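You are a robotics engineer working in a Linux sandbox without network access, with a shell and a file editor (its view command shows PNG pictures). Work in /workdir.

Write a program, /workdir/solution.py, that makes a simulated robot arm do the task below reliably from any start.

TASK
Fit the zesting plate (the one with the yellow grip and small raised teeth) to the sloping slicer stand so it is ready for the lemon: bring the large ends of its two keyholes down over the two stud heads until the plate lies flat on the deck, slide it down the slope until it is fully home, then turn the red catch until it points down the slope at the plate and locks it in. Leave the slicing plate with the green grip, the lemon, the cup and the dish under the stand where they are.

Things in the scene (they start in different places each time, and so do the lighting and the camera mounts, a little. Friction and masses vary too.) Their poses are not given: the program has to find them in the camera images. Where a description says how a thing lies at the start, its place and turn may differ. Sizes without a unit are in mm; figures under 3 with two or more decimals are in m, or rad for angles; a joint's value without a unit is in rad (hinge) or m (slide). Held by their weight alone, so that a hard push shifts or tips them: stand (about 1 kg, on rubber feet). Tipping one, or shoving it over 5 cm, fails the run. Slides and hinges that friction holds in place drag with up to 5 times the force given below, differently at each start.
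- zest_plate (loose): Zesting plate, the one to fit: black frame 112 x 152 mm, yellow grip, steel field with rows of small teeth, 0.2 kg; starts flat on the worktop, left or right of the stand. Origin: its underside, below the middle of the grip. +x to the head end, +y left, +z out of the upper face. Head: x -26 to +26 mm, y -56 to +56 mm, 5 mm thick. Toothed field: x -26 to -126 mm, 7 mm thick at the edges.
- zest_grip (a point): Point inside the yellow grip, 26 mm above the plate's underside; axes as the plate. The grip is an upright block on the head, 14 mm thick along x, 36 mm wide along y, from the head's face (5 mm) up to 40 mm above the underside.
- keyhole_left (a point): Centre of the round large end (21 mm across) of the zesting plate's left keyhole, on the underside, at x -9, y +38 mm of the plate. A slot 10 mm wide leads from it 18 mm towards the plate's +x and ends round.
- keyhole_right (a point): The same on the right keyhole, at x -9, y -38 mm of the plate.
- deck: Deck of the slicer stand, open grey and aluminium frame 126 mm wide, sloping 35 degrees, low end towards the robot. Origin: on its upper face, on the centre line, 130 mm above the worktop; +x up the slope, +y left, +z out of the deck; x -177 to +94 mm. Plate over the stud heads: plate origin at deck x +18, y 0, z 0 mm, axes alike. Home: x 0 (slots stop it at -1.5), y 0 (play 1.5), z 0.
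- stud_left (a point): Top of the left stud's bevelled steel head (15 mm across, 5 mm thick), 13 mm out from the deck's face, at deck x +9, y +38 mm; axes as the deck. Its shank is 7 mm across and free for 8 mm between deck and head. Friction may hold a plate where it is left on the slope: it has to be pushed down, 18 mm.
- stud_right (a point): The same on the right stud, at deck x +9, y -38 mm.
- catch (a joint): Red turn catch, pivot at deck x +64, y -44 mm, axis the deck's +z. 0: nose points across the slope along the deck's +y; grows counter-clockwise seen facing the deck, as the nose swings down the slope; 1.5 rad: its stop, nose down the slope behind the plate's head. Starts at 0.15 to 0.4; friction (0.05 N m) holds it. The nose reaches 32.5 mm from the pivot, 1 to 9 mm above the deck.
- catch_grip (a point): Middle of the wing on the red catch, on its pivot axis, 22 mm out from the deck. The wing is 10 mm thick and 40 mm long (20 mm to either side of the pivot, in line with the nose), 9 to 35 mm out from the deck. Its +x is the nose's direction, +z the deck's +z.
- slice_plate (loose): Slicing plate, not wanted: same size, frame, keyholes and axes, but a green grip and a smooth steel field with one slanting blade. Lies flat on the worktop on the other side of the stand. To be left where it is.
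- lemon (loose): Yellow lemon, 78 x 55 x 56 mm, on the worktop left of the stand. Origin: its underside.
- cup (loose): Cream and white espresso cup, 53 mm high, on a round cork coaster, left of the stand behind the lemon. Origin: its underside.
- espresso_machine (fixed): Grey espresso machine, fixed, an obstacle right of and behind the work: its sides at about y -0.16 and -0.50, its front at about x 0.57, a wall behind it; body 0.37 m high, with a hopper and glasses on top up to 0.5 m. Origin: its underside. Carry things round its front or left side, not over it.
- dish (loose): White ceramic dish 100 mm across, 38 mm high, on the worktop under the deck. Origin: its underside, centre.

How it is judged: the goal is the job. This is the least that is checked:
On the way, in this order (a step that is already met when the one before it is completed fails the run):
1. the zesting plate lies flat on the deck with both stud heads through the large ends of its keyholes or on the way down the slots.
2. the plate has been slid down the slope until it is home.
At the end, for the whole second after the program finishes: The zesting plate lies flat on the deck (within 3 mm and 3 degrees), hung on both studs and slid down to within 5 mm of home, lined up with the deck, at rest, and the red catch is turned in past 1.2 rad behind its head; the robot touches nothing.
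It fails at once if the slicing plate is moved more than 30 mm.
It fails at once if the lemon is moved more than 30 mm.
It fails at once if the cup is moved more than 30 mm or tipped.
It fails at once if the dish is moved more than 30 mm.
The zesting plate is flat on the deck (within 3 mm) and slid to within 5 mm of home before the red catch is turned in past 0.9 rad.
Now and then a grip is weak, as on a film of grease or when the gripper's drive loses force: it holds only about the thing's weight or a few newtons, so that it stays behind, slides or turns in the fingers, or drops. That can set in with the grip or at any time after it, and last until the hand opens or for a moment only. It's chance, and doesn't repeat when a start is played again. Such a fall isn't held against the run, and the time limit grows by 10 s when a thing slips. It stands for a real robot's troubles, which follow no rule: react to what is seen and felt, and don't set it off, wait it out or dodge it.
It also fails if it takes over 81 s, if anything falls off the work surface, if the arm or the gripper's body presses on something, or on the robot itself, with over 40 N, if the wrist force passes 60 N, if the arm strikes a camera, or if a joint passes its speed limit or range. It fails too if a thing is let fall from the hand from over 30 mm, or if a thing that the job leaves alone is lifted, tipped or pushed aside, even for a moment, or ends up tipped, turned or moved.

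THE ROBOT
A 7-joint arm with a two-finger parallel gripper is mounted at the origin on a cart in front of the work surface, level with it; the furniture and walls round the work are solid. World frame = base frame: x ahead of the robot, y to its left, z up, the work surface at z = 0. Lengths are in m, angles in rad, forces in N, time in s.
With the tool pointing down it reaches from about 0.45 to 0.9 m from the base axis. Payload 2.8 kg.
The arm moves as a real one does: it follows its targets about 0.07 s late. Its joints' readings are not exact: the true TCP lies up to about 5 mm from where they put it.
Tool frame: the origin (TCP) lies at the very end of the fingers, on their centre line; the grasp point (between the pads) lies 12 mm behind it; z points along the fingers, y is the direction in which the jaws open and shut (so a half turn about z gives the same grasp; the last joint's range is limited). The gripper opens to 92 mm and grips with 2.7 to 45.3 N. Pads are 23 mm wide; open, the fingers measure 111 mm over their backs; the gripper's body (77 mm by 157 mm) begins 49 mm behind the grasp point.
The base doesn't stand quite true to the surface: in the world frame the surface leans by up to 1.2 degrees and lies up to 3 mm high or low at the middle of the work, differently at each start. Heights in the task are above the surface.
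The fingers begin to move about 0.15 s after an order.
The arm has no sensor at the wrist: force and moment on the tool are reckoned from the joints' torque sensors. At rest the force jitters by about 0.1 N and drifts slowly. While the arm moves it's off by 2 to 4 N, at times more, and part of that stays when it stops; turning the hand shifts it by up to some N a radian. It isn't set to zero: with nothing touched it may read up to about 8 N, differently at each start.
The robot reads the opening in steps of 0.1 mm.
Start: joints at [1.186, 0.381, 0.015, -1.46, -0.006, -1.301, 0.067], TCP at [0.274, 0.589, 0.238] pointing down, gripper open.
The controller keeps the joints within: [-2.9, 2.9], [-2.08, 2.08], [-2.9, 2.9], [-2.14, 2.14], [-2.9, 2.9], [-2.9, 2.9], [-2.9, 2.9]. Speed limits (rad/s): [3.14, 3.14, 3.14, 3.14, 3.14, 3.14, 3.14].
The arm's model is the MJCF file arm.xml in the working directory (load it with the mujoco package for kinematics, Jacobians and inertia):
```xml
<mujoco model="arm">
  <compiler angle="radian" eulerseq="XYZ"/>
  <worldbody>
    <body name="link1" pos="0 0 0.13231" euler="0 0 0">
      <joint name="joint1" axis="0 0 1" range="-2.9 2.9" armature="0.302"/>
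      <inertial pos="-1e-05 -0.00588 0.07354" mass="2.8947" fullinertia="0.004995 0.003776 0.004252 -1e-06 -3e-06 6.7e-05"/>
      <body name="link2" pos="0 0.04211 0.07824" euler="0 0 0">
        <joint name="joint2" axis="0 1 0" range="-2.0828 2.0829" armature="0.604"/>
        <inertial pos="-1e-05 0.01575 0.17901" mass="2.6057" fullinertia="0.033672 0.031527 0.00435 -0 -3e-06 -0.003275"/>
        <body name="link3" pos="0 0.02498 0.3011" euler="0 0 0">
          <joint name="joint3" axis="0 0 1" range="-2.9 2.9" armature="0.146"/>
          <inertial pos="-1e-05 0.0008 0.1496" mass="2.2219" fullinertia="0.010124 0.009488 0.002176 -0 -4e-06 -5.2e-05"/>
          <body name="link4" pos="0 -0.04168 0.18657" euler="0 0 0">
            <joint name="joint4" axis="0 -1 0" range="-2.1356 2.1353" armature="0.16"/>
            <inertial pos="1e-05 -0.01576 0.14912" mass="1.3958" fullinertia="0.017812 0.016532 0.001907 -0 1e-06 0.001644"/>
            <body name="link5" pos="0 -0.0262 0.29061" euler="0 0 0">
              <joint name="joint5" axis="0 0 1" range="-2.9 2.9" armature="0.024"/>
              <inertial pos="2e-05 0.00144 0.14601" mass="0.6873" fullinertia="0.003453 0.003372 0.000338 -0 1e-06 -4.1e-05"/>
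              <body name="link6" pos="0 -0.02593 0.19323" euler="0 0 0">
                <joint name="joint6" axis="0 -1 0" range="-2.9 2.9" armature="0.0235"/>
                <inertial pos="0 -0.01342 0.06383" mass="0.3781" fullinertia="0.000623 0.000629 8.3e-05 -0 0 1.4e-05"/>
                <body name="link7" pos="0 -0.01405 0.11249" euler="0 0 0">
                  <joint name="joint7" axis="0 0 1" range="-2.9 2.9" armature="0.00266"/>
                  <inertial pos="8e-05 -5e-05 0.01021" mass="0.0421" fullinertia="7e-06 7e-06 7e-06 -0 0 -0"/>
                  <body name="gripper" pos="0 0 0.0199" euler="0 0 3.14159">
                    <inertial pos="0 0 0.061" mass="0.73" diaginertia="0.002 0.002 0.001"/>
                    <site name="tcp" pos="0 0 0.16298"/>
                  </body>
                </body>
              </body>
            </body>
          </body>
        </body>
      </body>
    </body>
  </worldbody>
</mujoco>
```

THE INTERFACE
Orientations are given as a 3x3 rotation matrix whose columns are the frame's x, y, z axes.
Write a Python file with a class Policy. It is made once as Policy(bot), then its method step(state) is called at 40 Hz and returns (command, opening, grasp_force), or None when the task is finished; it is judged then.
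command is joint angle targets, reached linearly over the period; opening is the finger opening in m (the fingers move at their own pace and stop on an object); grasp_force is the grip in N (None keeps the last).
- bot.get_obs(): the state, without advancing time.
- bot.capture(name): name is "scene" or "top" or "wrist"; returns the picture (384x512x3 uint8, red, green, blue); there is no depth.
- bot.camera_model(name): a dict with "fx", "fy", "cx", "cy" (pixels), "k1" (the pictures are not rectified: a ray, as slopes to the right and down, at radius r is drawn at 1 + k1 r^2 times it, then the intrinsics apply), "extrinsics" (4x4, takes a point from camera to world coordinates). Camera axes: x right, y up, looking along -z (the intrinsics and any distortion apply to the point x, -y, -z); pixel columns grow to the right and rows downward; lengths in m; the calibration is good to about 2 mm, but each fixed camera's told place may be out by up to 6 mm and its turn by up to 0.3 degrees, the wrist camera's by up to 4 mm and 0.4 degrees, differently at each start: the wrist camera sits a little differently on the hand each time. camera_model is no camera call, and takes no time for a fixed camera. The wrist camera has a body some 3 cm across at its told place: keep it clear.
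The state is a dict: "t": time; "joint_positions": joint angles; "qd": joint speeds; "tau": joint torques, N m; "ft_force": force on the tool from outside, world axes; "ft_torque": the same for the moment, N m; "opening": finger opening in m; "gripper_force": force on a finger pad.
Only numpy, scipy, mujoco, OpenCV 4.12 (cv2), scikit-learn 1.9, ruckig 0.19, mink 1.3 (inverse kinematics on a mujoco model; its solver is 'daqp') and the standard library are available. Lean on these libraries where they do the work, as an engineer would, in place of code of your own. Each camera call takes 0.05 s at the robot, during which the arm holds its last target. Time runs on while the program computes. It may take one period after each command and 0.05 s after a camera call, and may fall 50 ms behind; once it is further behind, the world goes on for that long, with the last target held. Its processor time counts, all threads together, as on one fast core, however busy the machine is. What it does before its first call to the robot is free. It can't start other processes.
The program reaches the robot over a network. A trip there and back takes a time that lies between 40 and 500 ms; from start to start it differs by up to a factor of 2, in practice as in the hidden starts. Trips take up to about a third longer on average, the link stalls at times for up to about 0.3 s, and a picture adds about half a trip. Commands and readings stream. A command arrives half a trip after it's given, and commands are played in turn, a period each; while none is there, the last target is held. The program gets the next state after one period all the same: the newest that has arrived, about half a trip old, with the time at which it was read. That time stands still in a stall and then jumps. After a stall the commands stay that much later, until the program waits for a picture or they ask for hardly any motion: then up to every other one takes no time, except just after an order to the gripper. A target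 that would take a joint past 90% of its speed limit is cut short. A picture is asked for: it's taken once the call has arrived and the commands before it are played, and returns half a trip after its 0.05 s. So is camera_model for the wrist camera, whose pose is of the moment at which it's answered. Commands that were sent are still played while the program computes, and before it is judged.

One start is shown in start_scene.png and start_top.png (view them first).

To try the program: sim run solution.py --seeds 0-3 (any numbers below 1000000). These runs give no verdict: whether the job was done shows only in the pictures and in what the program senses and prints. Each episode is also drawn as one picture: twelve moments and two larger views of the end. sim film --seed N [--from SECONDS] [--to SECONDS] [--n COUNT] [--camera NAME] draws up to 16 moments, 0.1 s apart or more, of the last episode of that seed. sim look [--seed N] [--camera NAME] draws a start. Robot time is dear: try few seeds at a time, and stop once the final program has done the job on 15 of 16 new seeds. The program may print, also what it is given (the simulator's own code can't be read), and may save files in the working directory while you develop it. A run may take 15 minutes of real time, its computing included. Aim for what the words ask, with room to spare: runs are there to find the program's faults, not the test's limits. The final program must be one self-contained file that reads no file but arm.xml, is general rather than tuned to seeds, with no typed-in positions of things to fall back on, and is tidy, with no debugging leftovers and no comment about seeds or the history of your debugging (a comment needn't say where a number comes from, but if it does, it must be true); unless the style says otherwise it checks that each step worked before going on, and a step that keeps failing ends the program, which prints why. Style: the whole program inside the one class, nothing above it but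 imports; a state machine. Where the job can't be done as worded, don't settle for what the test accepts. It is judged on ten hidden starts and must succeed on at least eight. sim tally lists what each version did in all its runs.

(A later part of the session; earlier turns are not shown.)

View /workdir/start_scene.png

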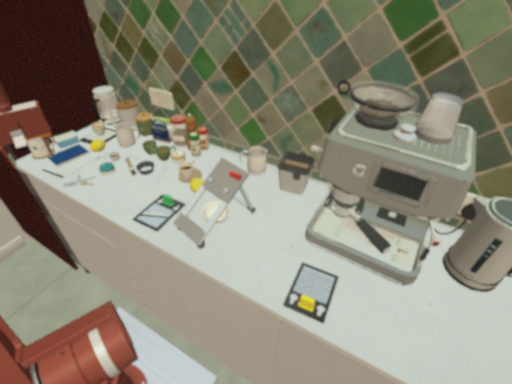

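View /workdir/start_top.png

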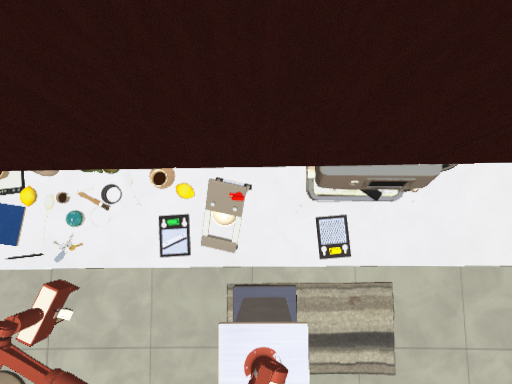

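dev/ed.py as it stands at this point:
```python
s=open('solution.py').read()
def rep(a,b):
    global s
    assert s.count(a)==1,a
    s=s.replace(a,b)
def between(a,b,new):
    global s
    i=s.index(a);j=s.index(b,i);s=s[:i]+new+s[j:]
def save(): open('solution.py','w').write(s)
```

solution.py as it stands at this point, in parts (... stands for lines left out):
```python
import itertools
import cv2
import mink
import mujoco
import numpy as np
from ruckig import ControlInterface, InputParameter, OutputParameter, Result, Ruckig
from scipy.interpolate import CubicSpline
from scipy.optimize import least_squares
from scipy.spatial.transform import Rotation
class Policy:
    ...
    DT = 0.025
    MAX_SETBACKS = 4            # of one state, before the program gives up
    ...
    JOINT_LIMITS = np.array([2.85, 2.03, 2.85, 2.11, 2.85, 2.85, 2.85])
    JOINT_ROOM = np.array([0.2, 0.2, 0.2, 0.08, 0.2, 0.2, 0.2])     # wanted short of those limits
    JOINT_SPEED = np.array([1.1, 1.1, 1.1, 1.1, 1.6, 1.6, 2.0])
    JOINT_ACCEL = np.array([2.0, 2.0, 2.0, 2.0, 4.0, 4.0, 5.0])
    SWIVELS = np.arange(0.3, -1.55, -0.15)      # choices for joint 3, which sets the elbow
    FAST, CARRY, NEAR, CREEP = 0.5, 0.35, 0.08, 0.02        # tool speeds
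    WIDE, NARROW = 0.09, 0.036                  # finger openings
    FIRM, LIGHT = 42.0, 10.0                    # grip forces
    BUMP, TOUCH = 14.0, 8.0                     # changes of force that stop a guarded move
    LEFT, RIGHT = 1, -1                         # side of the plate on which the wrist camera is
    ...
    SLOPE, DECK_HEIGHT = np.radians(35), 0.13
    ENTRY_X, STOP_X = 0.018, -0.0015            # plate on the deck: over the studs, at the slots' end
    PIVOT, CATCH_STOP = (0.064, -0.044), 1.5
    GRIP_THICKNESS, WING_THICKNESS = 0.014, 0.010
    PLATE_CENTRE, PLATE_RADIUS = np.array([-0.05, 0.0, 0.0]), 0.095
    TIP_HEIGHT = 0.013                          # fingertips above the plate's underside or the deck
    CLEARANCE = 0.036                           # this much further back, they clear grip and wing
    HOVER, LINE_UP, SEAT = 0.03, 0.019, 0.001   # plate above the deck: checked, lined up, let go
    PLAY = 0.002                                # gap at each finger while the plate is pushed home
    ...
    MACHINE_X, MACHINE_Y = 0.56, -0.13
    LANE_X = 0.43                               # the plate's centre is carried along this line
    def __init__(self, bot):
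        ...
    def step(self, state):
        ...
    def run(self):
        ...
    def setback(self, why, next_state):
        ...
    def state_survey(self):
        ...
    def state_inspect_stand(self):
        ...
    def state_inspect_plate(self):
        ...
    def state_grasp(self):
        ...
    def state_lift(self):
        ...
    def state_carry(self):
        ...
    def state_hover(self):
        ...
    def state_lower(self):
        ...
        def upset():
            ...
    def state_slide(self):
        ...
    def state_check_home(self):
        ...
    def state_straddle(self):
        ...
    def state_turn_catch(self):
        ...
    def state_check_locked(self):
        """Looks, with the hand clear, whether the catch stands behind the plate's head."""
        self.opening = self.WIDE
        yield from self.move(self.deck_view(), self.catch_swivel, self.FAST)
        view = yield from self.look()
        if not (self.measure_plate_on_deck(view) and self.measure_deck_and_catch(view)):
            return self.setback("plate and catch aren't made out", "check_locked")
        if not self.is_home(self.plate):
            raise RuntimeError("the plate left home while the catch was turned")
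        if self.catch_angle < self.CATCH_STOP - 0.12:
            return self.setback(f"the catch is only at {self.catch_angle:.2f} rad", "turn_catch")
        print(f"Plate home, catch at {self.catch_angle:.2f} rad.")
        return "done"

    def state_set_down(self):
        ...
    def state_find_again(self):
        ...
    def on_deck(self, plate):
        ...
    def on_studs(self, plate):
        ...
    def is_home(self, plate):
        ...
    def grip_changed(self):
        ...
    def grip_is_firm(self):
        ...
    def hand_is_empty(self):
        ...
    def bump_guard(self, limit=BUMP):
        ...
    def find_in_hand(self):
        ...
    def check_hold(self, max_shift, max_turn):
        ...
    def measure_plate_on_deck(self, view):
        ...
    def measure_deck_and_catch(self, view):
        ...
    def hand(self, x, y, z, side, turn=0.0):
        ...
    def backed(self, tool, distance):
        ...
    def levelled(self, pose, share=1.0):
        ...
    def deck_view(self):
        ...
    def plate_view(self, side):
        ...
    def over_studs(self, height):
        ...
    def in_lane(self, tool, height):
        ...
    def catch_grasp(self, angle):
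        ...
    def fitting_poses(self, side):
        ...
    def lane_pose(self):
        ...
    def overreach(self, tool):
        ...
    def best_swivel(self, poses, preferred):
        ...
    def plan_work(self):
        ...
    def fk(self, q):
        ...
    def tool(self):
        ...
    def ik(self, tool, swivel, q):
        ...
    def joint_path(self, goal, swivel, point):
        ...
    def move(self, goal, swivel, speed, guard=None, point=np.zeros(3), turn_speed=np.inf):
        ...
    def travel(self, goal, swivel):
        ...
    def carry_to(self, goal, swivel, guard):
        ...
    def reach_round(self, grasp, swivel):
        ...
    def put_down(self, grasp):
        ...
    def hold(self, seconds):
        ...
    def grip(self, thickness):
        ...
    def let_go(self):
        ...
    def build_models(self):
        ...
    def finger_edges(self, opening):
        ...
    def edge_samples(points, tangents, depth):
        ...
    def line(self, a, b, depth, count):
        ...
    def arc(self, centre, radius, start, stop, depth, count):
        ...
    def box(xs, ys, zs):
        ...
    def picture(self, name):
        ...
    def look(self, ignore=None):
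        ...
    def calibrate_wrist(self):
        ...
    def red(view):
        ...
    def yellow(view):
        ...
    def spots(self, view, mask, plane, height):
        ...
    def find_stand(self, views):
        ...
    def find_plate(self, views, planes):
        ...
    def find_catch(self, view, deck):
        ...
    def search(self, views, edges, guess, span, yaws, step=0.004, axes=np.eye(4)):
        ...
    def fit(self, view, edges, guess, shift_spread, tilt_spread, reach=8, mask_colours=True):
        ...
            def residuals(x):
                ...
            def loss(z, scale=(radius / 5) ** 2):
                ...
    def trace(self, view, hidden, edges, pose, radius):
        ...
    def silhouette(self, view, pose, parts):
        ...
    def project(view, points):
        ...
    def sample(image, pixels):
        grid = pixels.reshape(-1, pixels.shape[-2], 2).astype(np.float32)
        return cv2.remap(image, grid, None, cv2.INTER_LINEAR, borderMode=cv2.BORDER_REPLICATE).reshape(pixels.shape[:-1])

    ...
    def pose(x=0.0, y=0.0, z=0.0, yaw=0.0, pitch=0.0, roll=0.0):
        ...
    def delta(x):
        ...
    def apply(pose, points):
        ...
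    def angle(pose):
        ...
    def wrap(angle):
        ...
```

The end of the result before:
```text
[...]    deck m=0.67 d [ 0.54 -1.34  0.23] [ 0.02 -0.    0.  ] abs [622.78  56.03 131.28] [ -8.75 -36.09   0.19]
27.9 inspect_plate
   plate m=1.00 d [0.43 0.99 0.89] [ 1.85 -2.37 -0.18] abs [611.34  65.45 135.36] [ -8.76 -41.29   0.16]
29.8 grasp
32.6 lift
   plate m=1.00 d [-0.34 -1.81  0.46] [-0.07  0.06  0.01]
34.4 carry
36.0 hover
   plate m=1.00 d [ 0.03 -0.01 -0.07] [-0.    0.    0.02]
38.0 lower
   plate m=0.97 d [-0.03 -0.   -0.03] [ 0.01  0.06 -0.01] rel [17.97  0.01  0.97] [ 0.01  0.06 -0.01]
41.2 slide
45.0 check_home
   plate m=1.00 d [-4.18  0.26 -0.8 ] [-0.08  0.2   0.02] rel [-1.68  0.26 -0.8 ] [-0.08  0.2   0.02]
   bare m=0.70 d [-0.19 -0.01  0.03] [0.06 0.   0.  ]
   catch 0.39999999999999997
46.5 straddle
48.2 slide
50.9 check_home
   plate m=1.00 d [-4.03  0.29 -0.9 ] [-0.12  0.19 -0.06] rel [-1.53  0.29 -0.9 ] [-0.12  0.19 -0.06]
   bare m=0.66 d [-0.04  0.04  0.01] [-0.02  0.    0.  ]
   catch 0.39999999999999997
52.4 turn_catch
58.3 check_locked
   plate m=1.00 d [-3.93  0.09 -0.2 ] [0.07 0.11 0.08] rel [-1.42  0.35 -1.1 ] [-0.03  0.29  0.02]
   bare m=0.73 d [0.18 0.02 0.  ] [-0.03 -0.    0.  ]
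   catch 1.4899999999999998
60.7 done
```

```bash
cd /workdir; python - <<'E'
import sys;sys.path.insert(0,'dev')
from ed import *
rep('''        print(f"Plate home, catch at {self.catch_angle:.2f} rad.")''','''        x, y, z = 1000 * self.on_deck(self.plate)[:3, 3]
        print(f"Locked: plate at x {x:.1f}, y {y:.1f}, z {z:.1f} mm on the deck, catch at {self.catch_angle:.2f} rad.")''')
save()
E
sed -n 1,500p solution.py; awk 'length>120' solution.py | wc -l; for i in 1 2 3 4; do OMP_NUM_THREADS=1 python dev/dry.py $i > dev/dry$i.txt 2>&1 & done; wait; cat dev/dry?.txt
```

```text
import itertools

import cv2
import mink
import mujoco
import numpy as np
from ruckig import ControlInterface, InputParameter, OutputParameter, Result, Ruckig
from scipy.interpolate import CubicSpline
from scipy.optimize import least_squares
from scipy.spatial.transform import Rotation


class Policy:
    """Hangs the zesting plate on the slicer stand and locks it with the catch.

    A state machine: each state_* method is a generator that yields once per control period and
    returns the name of the next state. The fixed cameras give rough poses; the wrist camera makes
    them exact, by fitting edge models. Poses are 4x4 matrices. Lengths are in m, except in the
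    edge and shape models, which are written in mm.
    """

    DT = 0.025
    MAX_SETBACKS = 4            # of one state, before the program gives up

    # Arm and gripper
    JOINT_LIMITS = np.array([2.85, 2.03, 2.85, 2.11, 2.85, 2.85, 2.85])
    JOINT_ROOM = np.array([0.2, 0.2, 0.2, 0.08, 0.2, 0.2, 0.2])     # wanted short of those limits
    JOINT_SPEED = np.array([1.1, 1.1, 1.1, 1.1, 1.6, 1.6, 2.0])
    JOINT_ACCEL = np.array([2.0, 2.0, 2.0, 2.0, 4.0, 4.0, 5.0])
    SWIVELS = np.arange(0.3, -1.55, -0.15)      # choices for joint 3, which sets the elbow
    FAST, CARRY, NEAR, CREEP = 0.5, 0.35, 0.08, 0.02        # tool speeds
    WIDE, NARROW = 0.09, 0.036                  # finger openings
    FIRM, LIGHT = 42.0, 10.0                    # grip forces
    BUMP, TOUCH = 14.0, 8.0                     # changes of force that stop a guarded move
    LEFT, RIGHT = 1, -1                         # side of the plate on which the wrist camera is

    # Stand and plate
    SLOPE, DECK_HEIGHT = np.radians(35), 0.13
    ENTRY_X, STOP_X = 0.018, -0.0015            # plate on the deck: over the studs, at the slots' end
    PIVOT, CATCH_STOP = (0.064, -0.044), 1.5
    GRIP_THICKNESS, WING_THICKNESS = 0.014, 0.010
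    PLATE_CENTRE, PLATE_RADIUS = np.array([-0.05, 0.0, 0.0]), 0.095
    TIP_HEIGHT = 0.013                          # fingertips above the plate's underside or the deck
    CLEARANCE = 0.036                           # this much further back, they clear grip and wing
    HOVER, LINE_UP, SEAT = 0.03, 0.019, 0.001   # plate above the deck: checked, lined up, let go
    PLAY = 0.002                                # gap at each finger while the plate is pushed home

    # Espresso machine: free space ends here, for things on the right of its left side
    MACHINE_X, MACHINE_Y = 0.56, -0.13
    LANE_X = 0.43                               # the plate's centre is carried along this line

    def __init__(self, bot):
        cv2.setNumThreads(1)
        self.bot = bot
        self.arm = mink.Configuration(mujoco.MjModel.from_xml_path("arm.xml"))
        self.tool_task = mink.FrameTask("tcp", "site", position_cost=1.0, orientation_cost=0.3)
        self.elbow_task = mink.PostureTask(self.arm.model, cost=[0, 0, 0.3, 0, 0, 0, 0])
        self.build_models()

        self.obs = None
        self.q, self.opening, self.force = None, self.WIDE, self.LIGHT      # the command
        self.lens = self.mount = None           # wrist camera: intrinsics, pose on the hand
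        self.deck = self.plate = None           # poses in the world
        self.start = None                       # where the plate first lay: that side is free
        self.held = self.held_width = None      # plate in the tool frame, opening while it's held
        self.side = self.pick_swivel = self.deck_swivel = self.catch_swivel = None
        self.catch_angle = None
        self.state = "survey"
        self.setbacks = {}
        self.machine = self.run()

    def step(self, state):
        self.obs = state
        if self.q is None:
            self.q = np.array(state["joint_positions"])
        try:
            next(self.machine)
        except StopIteration:
            return None
        except RuntimeError as error:
            print(f"Gave up in state '{self.state}': {error}")
            return None
        return self.q.copy(), self.opening, self.force

    def run(self):
        while self.state != "done":
            self.state = yield from getattr(self, "state_" + self.state)()

    def setback(self, why, next_state):
        """Counts a failure of the present state and names the state that deals with it."""
        self.setbacks[self.state] = self.setbacks.get(self.state, 0) + 1
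        if self.setbacks[self.state] >= self.MAX_SETBACKS:
            raise RuntimeError(why)
        print(f"{self.obs['t']:.1f} s, {self.state}: {why}; next: {next_state}")
        return next_state

    # ------------------------------------------------------------------ states

    def state_survey(self):
        """Calibrates the wrist camera, and finds stand and plate roughly in the fixed cameras."""
        yield
        if not self.calibrate_wrist():
            return self.setback("the fingers aren't made out in the wrist picture", "survey")
        views = [self.picture("top"), self.picture("scene")]
        self.deck = self.find_stand(views)
        self.plate = self.find_plate(views[:1], [np.eye(4)])
        if self.plate is None:
            self.plate = self.find_plate(views[1:], [np.eye(4)])
        if self.deck is None or self.plate is None:
            return self.setback("the stand or the zesting plate isn't seen", "survey")
        return "inspect_stand"

    def state_inspect_stand(self):
        """Measures the deck: its tilt from afar, then its place from where the hand will work."""
        self.opening = self.WIDE
        self.plan_work()
        overview = self.deck @ self.pose(pitch=0.26) @ self.hand(-0.012, 0, 0.11, self.RIGHT)
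        yield from self.travel(overview, self.catch_swivel)
        view = yield from self.look(ignore=self.plate)
        guess, _ = self.search([view], self.deck_edges, self.deck, 0.02, np.radians(range(-6, 7, 2)))
        deck, match = self.fit(view, self.deck_edges, guess, 0.01, 0.03, reach=12)
        if match < 0.5:
            return self.setback("the stand isn't made out in the wrist picture", "inspect_stand")
        self.deck = deck

        self.plan_work()
        yield from self.move(self.deck_view(), self.catch_swivel, self.FAST)
        view = yield from self.look(ignore=self.plate)
        deck, match = self.fit(view, self.deck_edges, self.deck, 0.003, 0.001)
        if match < 0.4:
            return self.setback("the deck isn't made out from close by", "inspect_stand")
        self.deck = deck
        return "inspect_plate"

    def state_inspect_plate(self):
        """Measures the plate from above."""
        self.opening = self.NARROW
        self.plan_work()
        yield from self.travel(self.plate_view(self.side), self.pick_swivel)
        view = yield from self.look()
        guess, _ = self.search([view], self.plate_edges, self.plate, 0.024, np.radians(range(-12, 13, 2)),
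                               axes=self.plate)
        plate, match = self.fit(view, self.plate_edges, guess, 0.01, 0.1, reach=10)
        if match < 0.6:
            return self.setback("the plate isn't made out in the wrist picture", "find_again")
        self.plate = plate
        if self.start is None:
            self.start = plate
        return "check_home" if self.on_studs(plate) else "grasp"

    def state_grasp(self):
        """Takes the yellow grip by its two broad faces."""
        grasp = self.plate @ self.hand(0, 0, self.TIP_HEIGHT, self.side)
        if not (yield from self.reach_round(grasp, self.pick_swivel)):
            yield from self.let_go()
            return self.setback("the fingers met something above the grip", "inspect_plate")
        if not (yield from self.grip(self.GRIP_THICKNESS)):
            yield from self.let_go()
            return self.setback("the fingers didn't close firmly on the grip", "inspect_plate")
        self.held_width = self.obs["opening"]
        self.held = np.linalg.inv(self.tool()) @ self.plate
        self.held[1, 3] = 0.0                   # closing fingers centre the grip
        return "lift"

    def state_lift(self):
        """Raises the plate a little and checks that it came along, unmoved in the fingers."""
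        grasp = self.fk(self.q)
        free = yield from self.move(self.backed(grasp, 0.022), self.pick_swivel, self.NEAR, self.bump_guard())
        if free and (yield from self.check_hold(0.003, 0.04)) and self.grip_is_firm():
            return "carry"
        yield from self.put_down(grasp)
        return self.setback("the plate didn't come up firmly held", "inspect_plate")

    def state_carry(self):
        """Brings the plate, level, round the front of the espresso machine to the stand."""
        front = self.lane_pose() @ np.linalg.inv(self.held)
        legs = [(front, self.deck_swivel)]
        if self.plate[2, 3] < self.DECK_HEIGHT / 2:
            legs.insert(0, (self.in_lane(self.fk(self.q), front[2, 3]), self.pick_swivel))
        for goal, swivel in legs:
            if not (yield from self.carry_to(goal, swivel, lambda: self.grip_changed() or not self.grip_is_firm())):
                return self.setback("the grip gave way", "set_down")
        return "hover"

    def state_hover(self):
        """Tilts the plate to the slope, with its keyholes just above the studs."""
        arrived = yield from self.carry_to(self.over_studs(self.HOVER), self.deck_swivel, self.grip_changed)
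        if not (arrived and (yield from self.check_hold(0.02, 0.25))):
            return self.setback("the plate slipped over the deck", "set_down")
        return "lower"

    def state_lower(self):
        """Brings the large ends of the keyholes down over the stud heads."""
        squeeze, bumped = self.obs["gripper_force"], self.bump_guard(self.TOUCH)

        def upset():
            return bumped() or abs(self.obs["gripper_force"] - squeeze) > 0.15 * self.FIRM

        if (yield from self.move(self.over_studs(self.LINE_UP), self.deck_swivel, 2 * self.CREEP, upset)):
            yield from self.move(self.over_studs(self.SEAT), self.deck_swivel, self.CREEP, upset)
        plate = yield from self.find_in_hand()
        if plate is not None and self.on_studs(plate):
            return "slide"
        if plate is not None and not bumped() and not self.grip_changed():
            self.held = np.linalg.inv(self.tool()) @ plate
            return self.setback("the plate is still above the deck", "lower")
        if plate is not None and self.on_deck(plate)[2, 3] > self.LINE_UP:
            return self.setback("the plate slipped over the deck", "set_down")
        yield from self.let_go()
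        self.plate = self.deck @ self.pose(self.ENTRY_X)
        return self.setback("the plate didn't come down flat over the studs", "check_home")

    def state_slide(self):
        """Loosens the fingers, so that deck and slots guide the plate, and pushes it home."""
        self.opening = self.GRIP_THICKNESS + 2 * self.PLAY
        yield from self.hold(0.5)
        pushed = self.fk(self.q)
        along = self.apply(np.linalg.inv(self.deck), self.apply(pushed, np.array([0, 0, -0.012])))[0]
        pushed[:3, 3] += (self.STOP_X - self.PLAY - along) * self.deck[:3, 0]
        yield from self.move(pushed, self.q[2], self.CREEP, self.bump_guard())
        yield from self.hold(0.25)
        self.plate = self.deck @ self.pose(self.STOP_X)
        yield from self.let_go()
        return "check_home"

    def state_check_home(self):
        """Looks whether the plate lies flat and home, and where the catch points."""
        self.opening = self.WIDE
        yield from self.move(self.deck_view(), self.catch_swivel, self.FAST)
        view = yield from self.look()
        if not self.measure_plate_on_deck(view):
            return self.setback("the plate isn't made out on the deck", "find_again")
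        if not (self.measure_deck_and_catch(view) and self.on_studs(self.plate)):
            return self.setback("the plate isn't seen to hang on the studs", "inspect_stand")
        if not self.is_home(self.plate):
            return self.setback("the plate is short of home", "straddle")
        return "turn_catch"

    def state_straddle(self):
        """Puts the fingers round the grip of a plate that hangs on the studs."""
        around = self.plate @ self.hand(0, 0, self.TIP_HEIGHT + self.SEAT, self.RIGHT)
        if not (yield from self.reach_round(around, self.catch_swivel)):
            yield from self.let_go()
            return self.setback("the fingers met something above the grip", "check_home")
        return "slide"

    def state_turn_catch(self):
        """Takes the wing on its pivot and turns it to its stop."""
        reached = yield from self.reach_round(self.catch_grasp(self.catch_angle), self.catch_swivel)
        if reached and (yield from self.grip(self.WING_THICKNESS)):
            yield from self.move(self.catch_grasp(self.CATCH_STOP), self.catch_swivel, self.CREEP, turn_speed=0.9)
            yield from self.hold(0.25)
        yield from self.let_go()
        return "check_locked"

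    def state_check_locked(self):
        """Looks, with the hand clear, whether the catch stands behind the plate's head."""
        self.opening = self.WIDE
        yield from self.move(self.deck_view(), self.catch_swivel, self.FAST)
        view = yield from self.look()
        if not (self.measure_plate_on_deck(view) and self.measure_deck_and_catch(view)):
            return self.setback("plate and catch aren't made out", "check_locked")
        if not self.is_home(self.plate):
            raise RuntimeError("the plate left home while the catch was turned")
        if self.catch_angle < self.CATCH_STOP - 0.12:
            return self.setback(f"the catch is only at {self.catch_angle:.2f} rad", "turn_catch")
        x, y, z = 1000 * self.on_deck(self.plate)[:3, 3]
        print(f"Locked: plate at x {x:.1f}, y {y:.1f}, z {z:.1f} mm on the deck, catch at {self.catch_angle:.2f} rad.")
        return "done"

    def state_set_down(self):
        """Lays a plate that is badly held on the nearest free worktop, to take it afresh."""
        if self.hand_is_empty():
            return "find_again"
        now = self.fk(self.q)
        lane = self.in_lane(now, now[2, 3])
        away = np.sign(self.start[1, 3] - self.deck[1, 3])
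        across = self.apply(lane @ self.held, self.PLATE_CENTRE)[1]
        gap = np.min(away * (across - self.apply(self.deck, self.box((-177, -60), (-63, 63), (0,)))[:, 1]))
        shortfall = max(self.PLATE_RADIUS + 0.03 - gap, 0.0)
        beside = self.pose(y=away * shortfall) @ lane
        spot = np.linalg.inv(self.start) @ beside
        heading = np.arctan2(spot[1, 0], spot[0, 0]) - self.side * np.pi / 2
        self.plate = self.start @ self.pose(*spot[:2, 3], yaw=heading)
        grasp = self.plate @ self.hand(0, 0, self.TIP_HEIGHT, self.side)
        above = self.backed(grasp, 0.05)
        _, swivel, _ = self.best_swivel([grasp, above, beside], self.q[2])
        legs = [(above, swivel)]
        if shortfall > 0:
            legs.insert(0, (beside, swivel))
        if now[0, 3] > lane[0, 3] + 0.03 and shortfall > 0:
            legs.insert(0, (lane, self.q[2]))
        for goal, swivel in legs:
            if not (yield from self.carry_to(goal, swivel, self.hand_is_empty)):
                return self.setback("the plate has fallen", "find_again")
        yield from self.put_down(grasp)
        return "inspect_stand" if shortfall > 0.03 else "inspect_plate"

    def state_find_again(self):
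        """Looks from high up for a plate that has fallen, on the worktop and on the deck."""
        self.opening = self.WIDE
        yield from self.hold(0.3)
        yield from self.move(self.pose(z=0.05) @ self.fk(self.q), self.q[2], self.CARRY)
        across = self.fk(self.q)[1, 3]
        vantage = self.pose(self.LANE_X + 0.04, across, 0.27, pitch=-0.26, roll=np.pi)
        yield from self.move(vantage, -0.5, self.FAST)
        planes = [np.eye(4), self.deck]
        view = yield from self.look()
        plate = self.find_plate([view], planes)
        if plate is None:
            plate = self.find_plate([self.picture("scene"), self.picture("top")], planes)
        if plate is None:
            return self.setback("the zesting plate isn't seen lying anywhere", "find_again")
        closer, match = self.fit(view, self.plate_edges, plate, 0.01, 0.1, reach=10)
        self.plate = closer if match > 0.6 else plate
        return "inspect_stand"

    # ------------------------------------------------------------------ checks

    def on_deck(self, plate):
        """The plate's pose in the deck's frame."""
        return np.linalg.inv(self.deck) @ plate

    def on_studs(self, plate):
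        """Whether the plate lies flat on the deck, with the studs anywhere in its keyholes."""
        rel = self.on_deck(plate)
        x, y, z = rel[:3, 3]
        return -0.005 < x < self.ENTRY_X + 0.004 and abs(y) < 0.004 and abs(z) < 0.003 and self.angle(rel) < 0.06

    def is_home(self, plate):
        rel = self.on_deck(plate)
        return self.on_studs(plate) and rel[0, 3] < 0.002 and abs(rel[2, 3]) < 0.0025

    def grip_changed(self):
        return abs(self.obs["opening"] - self.held_width) > 0.001

    def grip_is_firm(self):
        return self.obs["gripper_force"] > 0.85 * self.FIRM

    def hand_is_empty(self):
        return self.obs["opening"] < self.GRIP_THICKNESS / 2

    def bump_guard(self, limit=BUMP):
        """A test of whether the force on the tool has changed much since now."""
        rest = np.array(self.obs["ft_force"])
        return lambda: np.linalg.norm(self.obs["ft_force"] - rest) > limit

    def find_in_hand(self):
        """Looks at the plate between the fingers, where it may have sunk: its pose, or None."""
        view = yield from self.look()
        fits = []
        for sunk in (0.0, 0.006, 0.012, 0.018):
            fits.append(self.fit(view, self.plate_edges, self.tool() @ self.pose(z=sunk) @ self.held, 0.003, 0.03))
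            if fits[-1][1] > 0.9:
                break
        plate, match = max(fits, key=lambda f: f[1])
        return plate if match > 0.7 else None

    def check_hold(self, max_shift, max_turn):
        """Measures the plate in the hand; true if it is this near to where it was meant to be held."""
        plate = yield from self.find_in_hand()
        if plate is None:
            return False
        self.held = np.linalg.inv(self.tool()) @ plate
        slip = self.held @ self.hand(0, 0, self.TIP_HEIGHT, self.side)
        return np.linalg.norm(slip[:3, 3]) < max_shift and self.angle(slip) < max_turn and not self.grip_changed()

    def measure_plate_on_deck(self, view):
        """Updates the plate's pose; true if it is made out."""
        guess, _ = self.search([view], self.plate_edges, self.plate, 0.028, [0.0], axes=self.deck)
        plate, match = self.fit(view, self.plate_edges, guess, 0.005, 0.03)
        if match < 0.6:
            return False
        self.plate = plate
        return True

    def measure_deck_and_catch(self, view):
        """Updates the deck's pose and the catch's angle, with the plate on; true if both are made out."""
        deck, match = self.fit(view, self.bare_deck_edges, self.deck, 0.003, 0.001)
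        angle = self.find_catch(view, deck)
        if match < 0.4 or angle is None:
            return False
        self.deck, self.catch_angle = deck, angle
        return True

    # ------------------------------------------------------------------ planning

    def hand(self, x, y, z, side, turn=0.0):
        """Tool pose in a thing's frame: pointing down its z axis, the jaws along its x axis."""
        return self.pose(x, y, z, yaw=side * np.pi / 2 + turn, roll=np.pi)

    def backed(self, tool, distance):
        return tool @ self.pose(z=-distance)

    def levelled(self, pose, share=1.0):
        """The pose turned on the spot by a share of its tilt, so that its z axis is nearer plumb."""
        tilt = Rotation.align_vectors([0, 0, np.sign(pose[2, 2])], pose[:3, 2])[0].as_rotvec()
        turned = self.delta(np.r_[0, 0, 0, share * tilt]) @ pose
        turned[:3, 3] = pose[:3, 3]
        return turned

    def deck_view(self):
        return self.deck @ self.hand(0.03, 0, 0.055, self.RIGHT)

    def plate_view(self, side):
        view = self.levelled(self.plate, 0.5) @ self.hand(-0.025, 0, 0.085, side)
        view[0, 3] -= self.overreach(view)
        return view

    def over_studs(self, height):
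        """Tool pose that holds the plate at this height over the deck, keyholes over the studs."""
        return self.deck @ self.pose(self.ENTRY_X, 0, height) @ np.linalg.inv(self.held)

    def in_lane(self, tool, height):
        """A tool pose made plumb and moved to this height, with the held plate's centre over the lane."""
        tool = self.levelled(tool)
        tool[0, 3] += self.LANE_X - self.apply(tool @ self.held, self.PLATE_CENTRE)[0]
        tool[2, 3] = height
        return tool

    def catch_grasp(self, angle):
        return self.deck @ self.hand(*self.PIVOT, self.TIP_HEIGHT, self.RIGHT, angle)

    def fitting_poses(self, side):
        """The corners of the space in which the hand works on the deck."""
        return [self.deck @ self.hand(x, 0, self.TIP_HEIGHT + z, side)
                for x in (self.ENTRY_X, self.STOP_X - self.PLAY) for z in (0, self.CLEARANCE)]

    def lane_pose(self):
        """The plate level and in line with the stand, just clear above the deck's lower part."""
        yaw = np.arctan2(self.deck[1, 0], self.deck[0, 0])
        ahead = (self.LANE_X - self.deck[0, 3]) / np.cos(yaw)
        height = max((ahead + self.PLATE_RADIUS) * np.tan(self.SLOPE), -0.06) + 0.04
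        return self.pose(*self.deck[:3, 3], yaw=yaw) @ self.pose(*([ahead, 0, height] - self.PLATE_CENTRE))

    def overreach(self, tool):
        """How far the gripper's body or the camera reaches into the espresso machine's space."""
        points = self.apply(tool, self.hand_outline)
        return np.max(points[points[:, 1] < self.MACHINE_Y, 0] - self.MACHINE_X, initial=0.0)

    def best_swivel(self, poses, preferred):
        """(cost, swivel, joint 7) for the elbow that reaches all poses best; cost is inf if none does."""
        azimuth = np.arctan2(poses[0][1, 3], poses[0][0, 3])
        q = np.array([azimuth, 0.3, 0, -1.9, 0, -0.7, 0])
        best = (np.inf, preferred, 0.0)
        for swivel in self.SWIVELS:
            found = [q]
            for pose in poses:
                found.append(self.ik(pose, swivel, found[-1]))
            q = found[1]
            found = np.array(found[1:])
            found[:, 6] += self.wrap(q[6]) - q[6]
            margins = self.JOINT_LIMITS - np.abs(found).max(axis=0)
            cost = abs(swivel - preferred) + 20 * np.maximum(self.JOINT_ROOM - margins, 0).sum()
            if margins.min() > 0 and cost < best[0]:
                best = (cost, swivel, found[0, 6])
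        return best

    def plan_work(self):
        """Chooses which way round the hand takes the plate, and the elbow for each phase."""
        catch = [self.deck_view(), *self.fitting_poses(self.RIGHT)]
        for angle in (0.1, self.CATCH_STOP):
            catch += [self.catch_grasp(angle), self.backed(self.catch_grasp(angle), self.CLEARANCE)]
        catch_cost, self.catch_swivel, catch_roll = self.best_swivel(catch, -0.7)
        options = []
        for side in (self.RIGHT, self.LEFT):
            grasp = self.plate @ self.hand(0, 0, self.TIP_HEIGHT, side)
            picking = [grasp, self.backed(grasp, self.CLEARANCE), self.plate_view(side)]
            pick_cost, pick_swivel, pick_roll = self.best_swivel(picking, -0.3)
            deck_cost, deck_swivel, deck_roll = self.best_swivel(self.fitting_poses(side), self.catch_swivel)
            turning = abs(pick_roll - deck_roll) + abs(deck_roll - catch_roll)
            cost = pick_cost + deck_cost + catch_cost + turning + 300 * self.overreach(grasp)
            options.append((cost, side, pick_swivel, deck_swivel))
        cost, self.side, self.pick_swivel, self.deck_swivel = min(options)
        if cost == np.inf:
            raise RuntimeError("the plate or the stand is out of reach")

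    # ------------------------------------------------------------------ motion

    def fk(self, q):
        self.arm.update(q)
        return self.arm.get_transform_frame_to_world("tcp", "site").as_matrix()

    def tool(self):
        return self.fk(self.obs["joint_positions"])

    def ik(self, tool, swivel, q):
        """Joint angles near q for a tool pose and joint 3; the caller checks the joint limits."""
        self.tool_task.set_target(mink.SE3.from_matrix(tool))
        self.elbow_task.set_target(np.array([0, 0, swivel, 0, 0, 0, 0.0]))
        self.arm.update(q)
        for _ in range(40):
            dq = mink.solve_ik(self.arm, [self.tool_task, self.elbow_task], 1.0, "daqp", 1e-6, limits=[])
            size = np.abs(dq).max()
            self.arm.integrate_inplace(dq * 0.4 / max(size, 0.4), 1.0)
            if size < 2e-3:
                break
        return self.arm.q

    def joint_path(self, goal, swivel, point):
1
```

```bash
cd /workdir; python - <<'E'
import sys;sys.path.insert(0,'dev')
from ed import *
rep("self.machine = self.run()","self.periods = self.run()");rep("next(self.machine)","next(self.periods)")
rep('''        along = self.apply(np.linalg.inv(self.deck), self.apply(pushed, np.array([0, 0, -0.012])))[0]
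        pushed[:3, 3] += (self.STOP_X - self.PLAY - along) * self.deck[:3, 0]''','''        pushed[:3, 3] += (self.STOP_X - self.PLAY - self.on_deck(pushed)[0, 3]) * self.deck[:3, 0]''')
rep('''    def on_deck(self, plate):
        """The plate's pose in the deck's frame."""
        return np.linalg.inv(self.deck) @ plate''','''    def on_deck(self, pose):
        """A world pose in the deck's frame."""
        return np.linalg.inv(self.deck) @ pose''')
between("        away = np.sign(self.start","        beside = self.pose(y","""        away = np.sign(self.start[1, 3] - self.deck[1, 3])
        across = self.apply(lane @ self.held, self.PLATE_CENTRE)[1]
        stand_corners = self.apply(self.deck, self.box((-177, -60), (-63, 63), (0,)))
        gap = np.min(away * (across - stand_corners[:, 1]))
        shortfall = max(self.PLATE_RADIUS + 0.03 - gap, 0.0)       # how far aside to go to clear the stand
""")
rep('''        return cv2.remap(image, grid, None, cv2.INTER_LINEAR, borderMode=cv2.BORDER_REPLICATE).reshape(pixels.shape[:-1])''','''        values = cv2.remap(image, grid, None, cv2.INTER_LINEAR, borderMode=cv2.BORDER_REPLICATE)
        return values.reshape(pixels.shape[:-1])''')
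save()
E
sim run solution.py --seeds 100-107
```

```text
seed 100: ran (38.62 s, 0.49 s of it while the program computed)
  peaks (forces smoothed over 0.04 s; joint_speed as a share of its limit): {'wrist_N': 5.74, 'joint_speed': 0.63}
  printed:
    Locked: plate at x -0.9, y 0.2, z -0.5 mm on the deck, catch at 1.50 rad.
seed 101: ran (34.79 s, 0.49 s of it while the program computed)
  peaks (forces smoothed over 0.04 s; joint_speed as a share of its limit): {'wrist_N': 4.78, 'joint_speed': 0.63}
  printed:
    Locked: plate at x -1.5, y 0.6, z -0.9 mm on the deck, catch at 1.50 rad.
seed 102: ran (9.76 s, 0.31 s of it while the program computed)
  peaks (forces smoothed over 0.04 s; joint_speed as a share of its limit): {'wrist_N': 2.92, 'joint_speed': 0.51}
  printed:
    Gave up in state 'inspect_stand': the plate or the stand is out of reach
seed 103: ran (36.77 s, 0.47 s of it while the program computed)
  peaks (forces smoothed over 0.04 s; joint_speed as a share of its limit): {'wrist_N': 4.9, 'joint_speed': 0.62}
  printed:
    Locked: plate at x -1.2, y 0.5, z -0.9 mm on the deck, catch at 1.50 rad.
seed 104: ran (37.54 s, 0.51 s of it while the program computed)
  peaks (forces smoothed over 0.04 s; joint_speed as a share of its limit): {'wrist_N': 4.91, 'joint_speed': 0.64}
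  printed:
    Locked: plate at x -1.2, y 0.4, z -0.5 mm on the deck, catch at 1.50 rad.
seed 105: ran (42.93 s, 0.43 s of it while the program computed)
  peaks (forces smoothed over 0.04 s; joint_speed as a share of its limit): {'wrist_N': 6.21, 'joint_speed': 0.63}
  printed:
    14.4 s, grasp: the fingers didn't close firmly on the grip; next: inspect_plate
    Locked: plate at x -1.4, y 0.5, z -0.8 mm on the deck, catch at 1.50 rad.
seed 106: ran (45.32 s, 0.44 s of it while the program computed)
  peaks (forces smoothed over 0.04 s; joint_speed as a share of its limit): {'wrist_N': 5.11, 'joint_speed': 0.63}
  printed:
    16.4 s, lift: the plate didn't come up firmly held; next: inspect_plate
    Locked: plate at x -1.0, y 0.5, z -0.7 mm on the deck, catch at 1.50 rad.
seed 107: ran (47.58 s, 0.46 s of it while the program computed)
  peaks (forces smoothed over 0.04 s; joint_speed as a share of its limit): {'wrist_N': 3.29, 'joint_speed': 0.62}
  printed:
    18.2 s, lift: the plate didn't come up firmly held; next: inspect_plate
    Locked: plate at x -1.4, y 0.6, z -0.6 mm on the deck, catch at 1.50 rad.
seed 100 drawn, picture: /workdir/pics/film_32_100.png
seed 101 drawn, picture: /workdir/pics/film_32_101.png
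seed 102 drawn, picture: /workdir/pics/film_32_102.png
seed 103 drawn, picture: /workdir/pics/film_32_103.png
seed 104 drawn, picture: /workdir/pics/film_32_104.png
seed 105 drawn, picture: /workdir/pics/film_32_105.png
seed 106 drawn, picture: /workdir/pics/film_32_106.png
seed 107 drawn, picture: /workdir/pics/film_32_107.png
8 run
```

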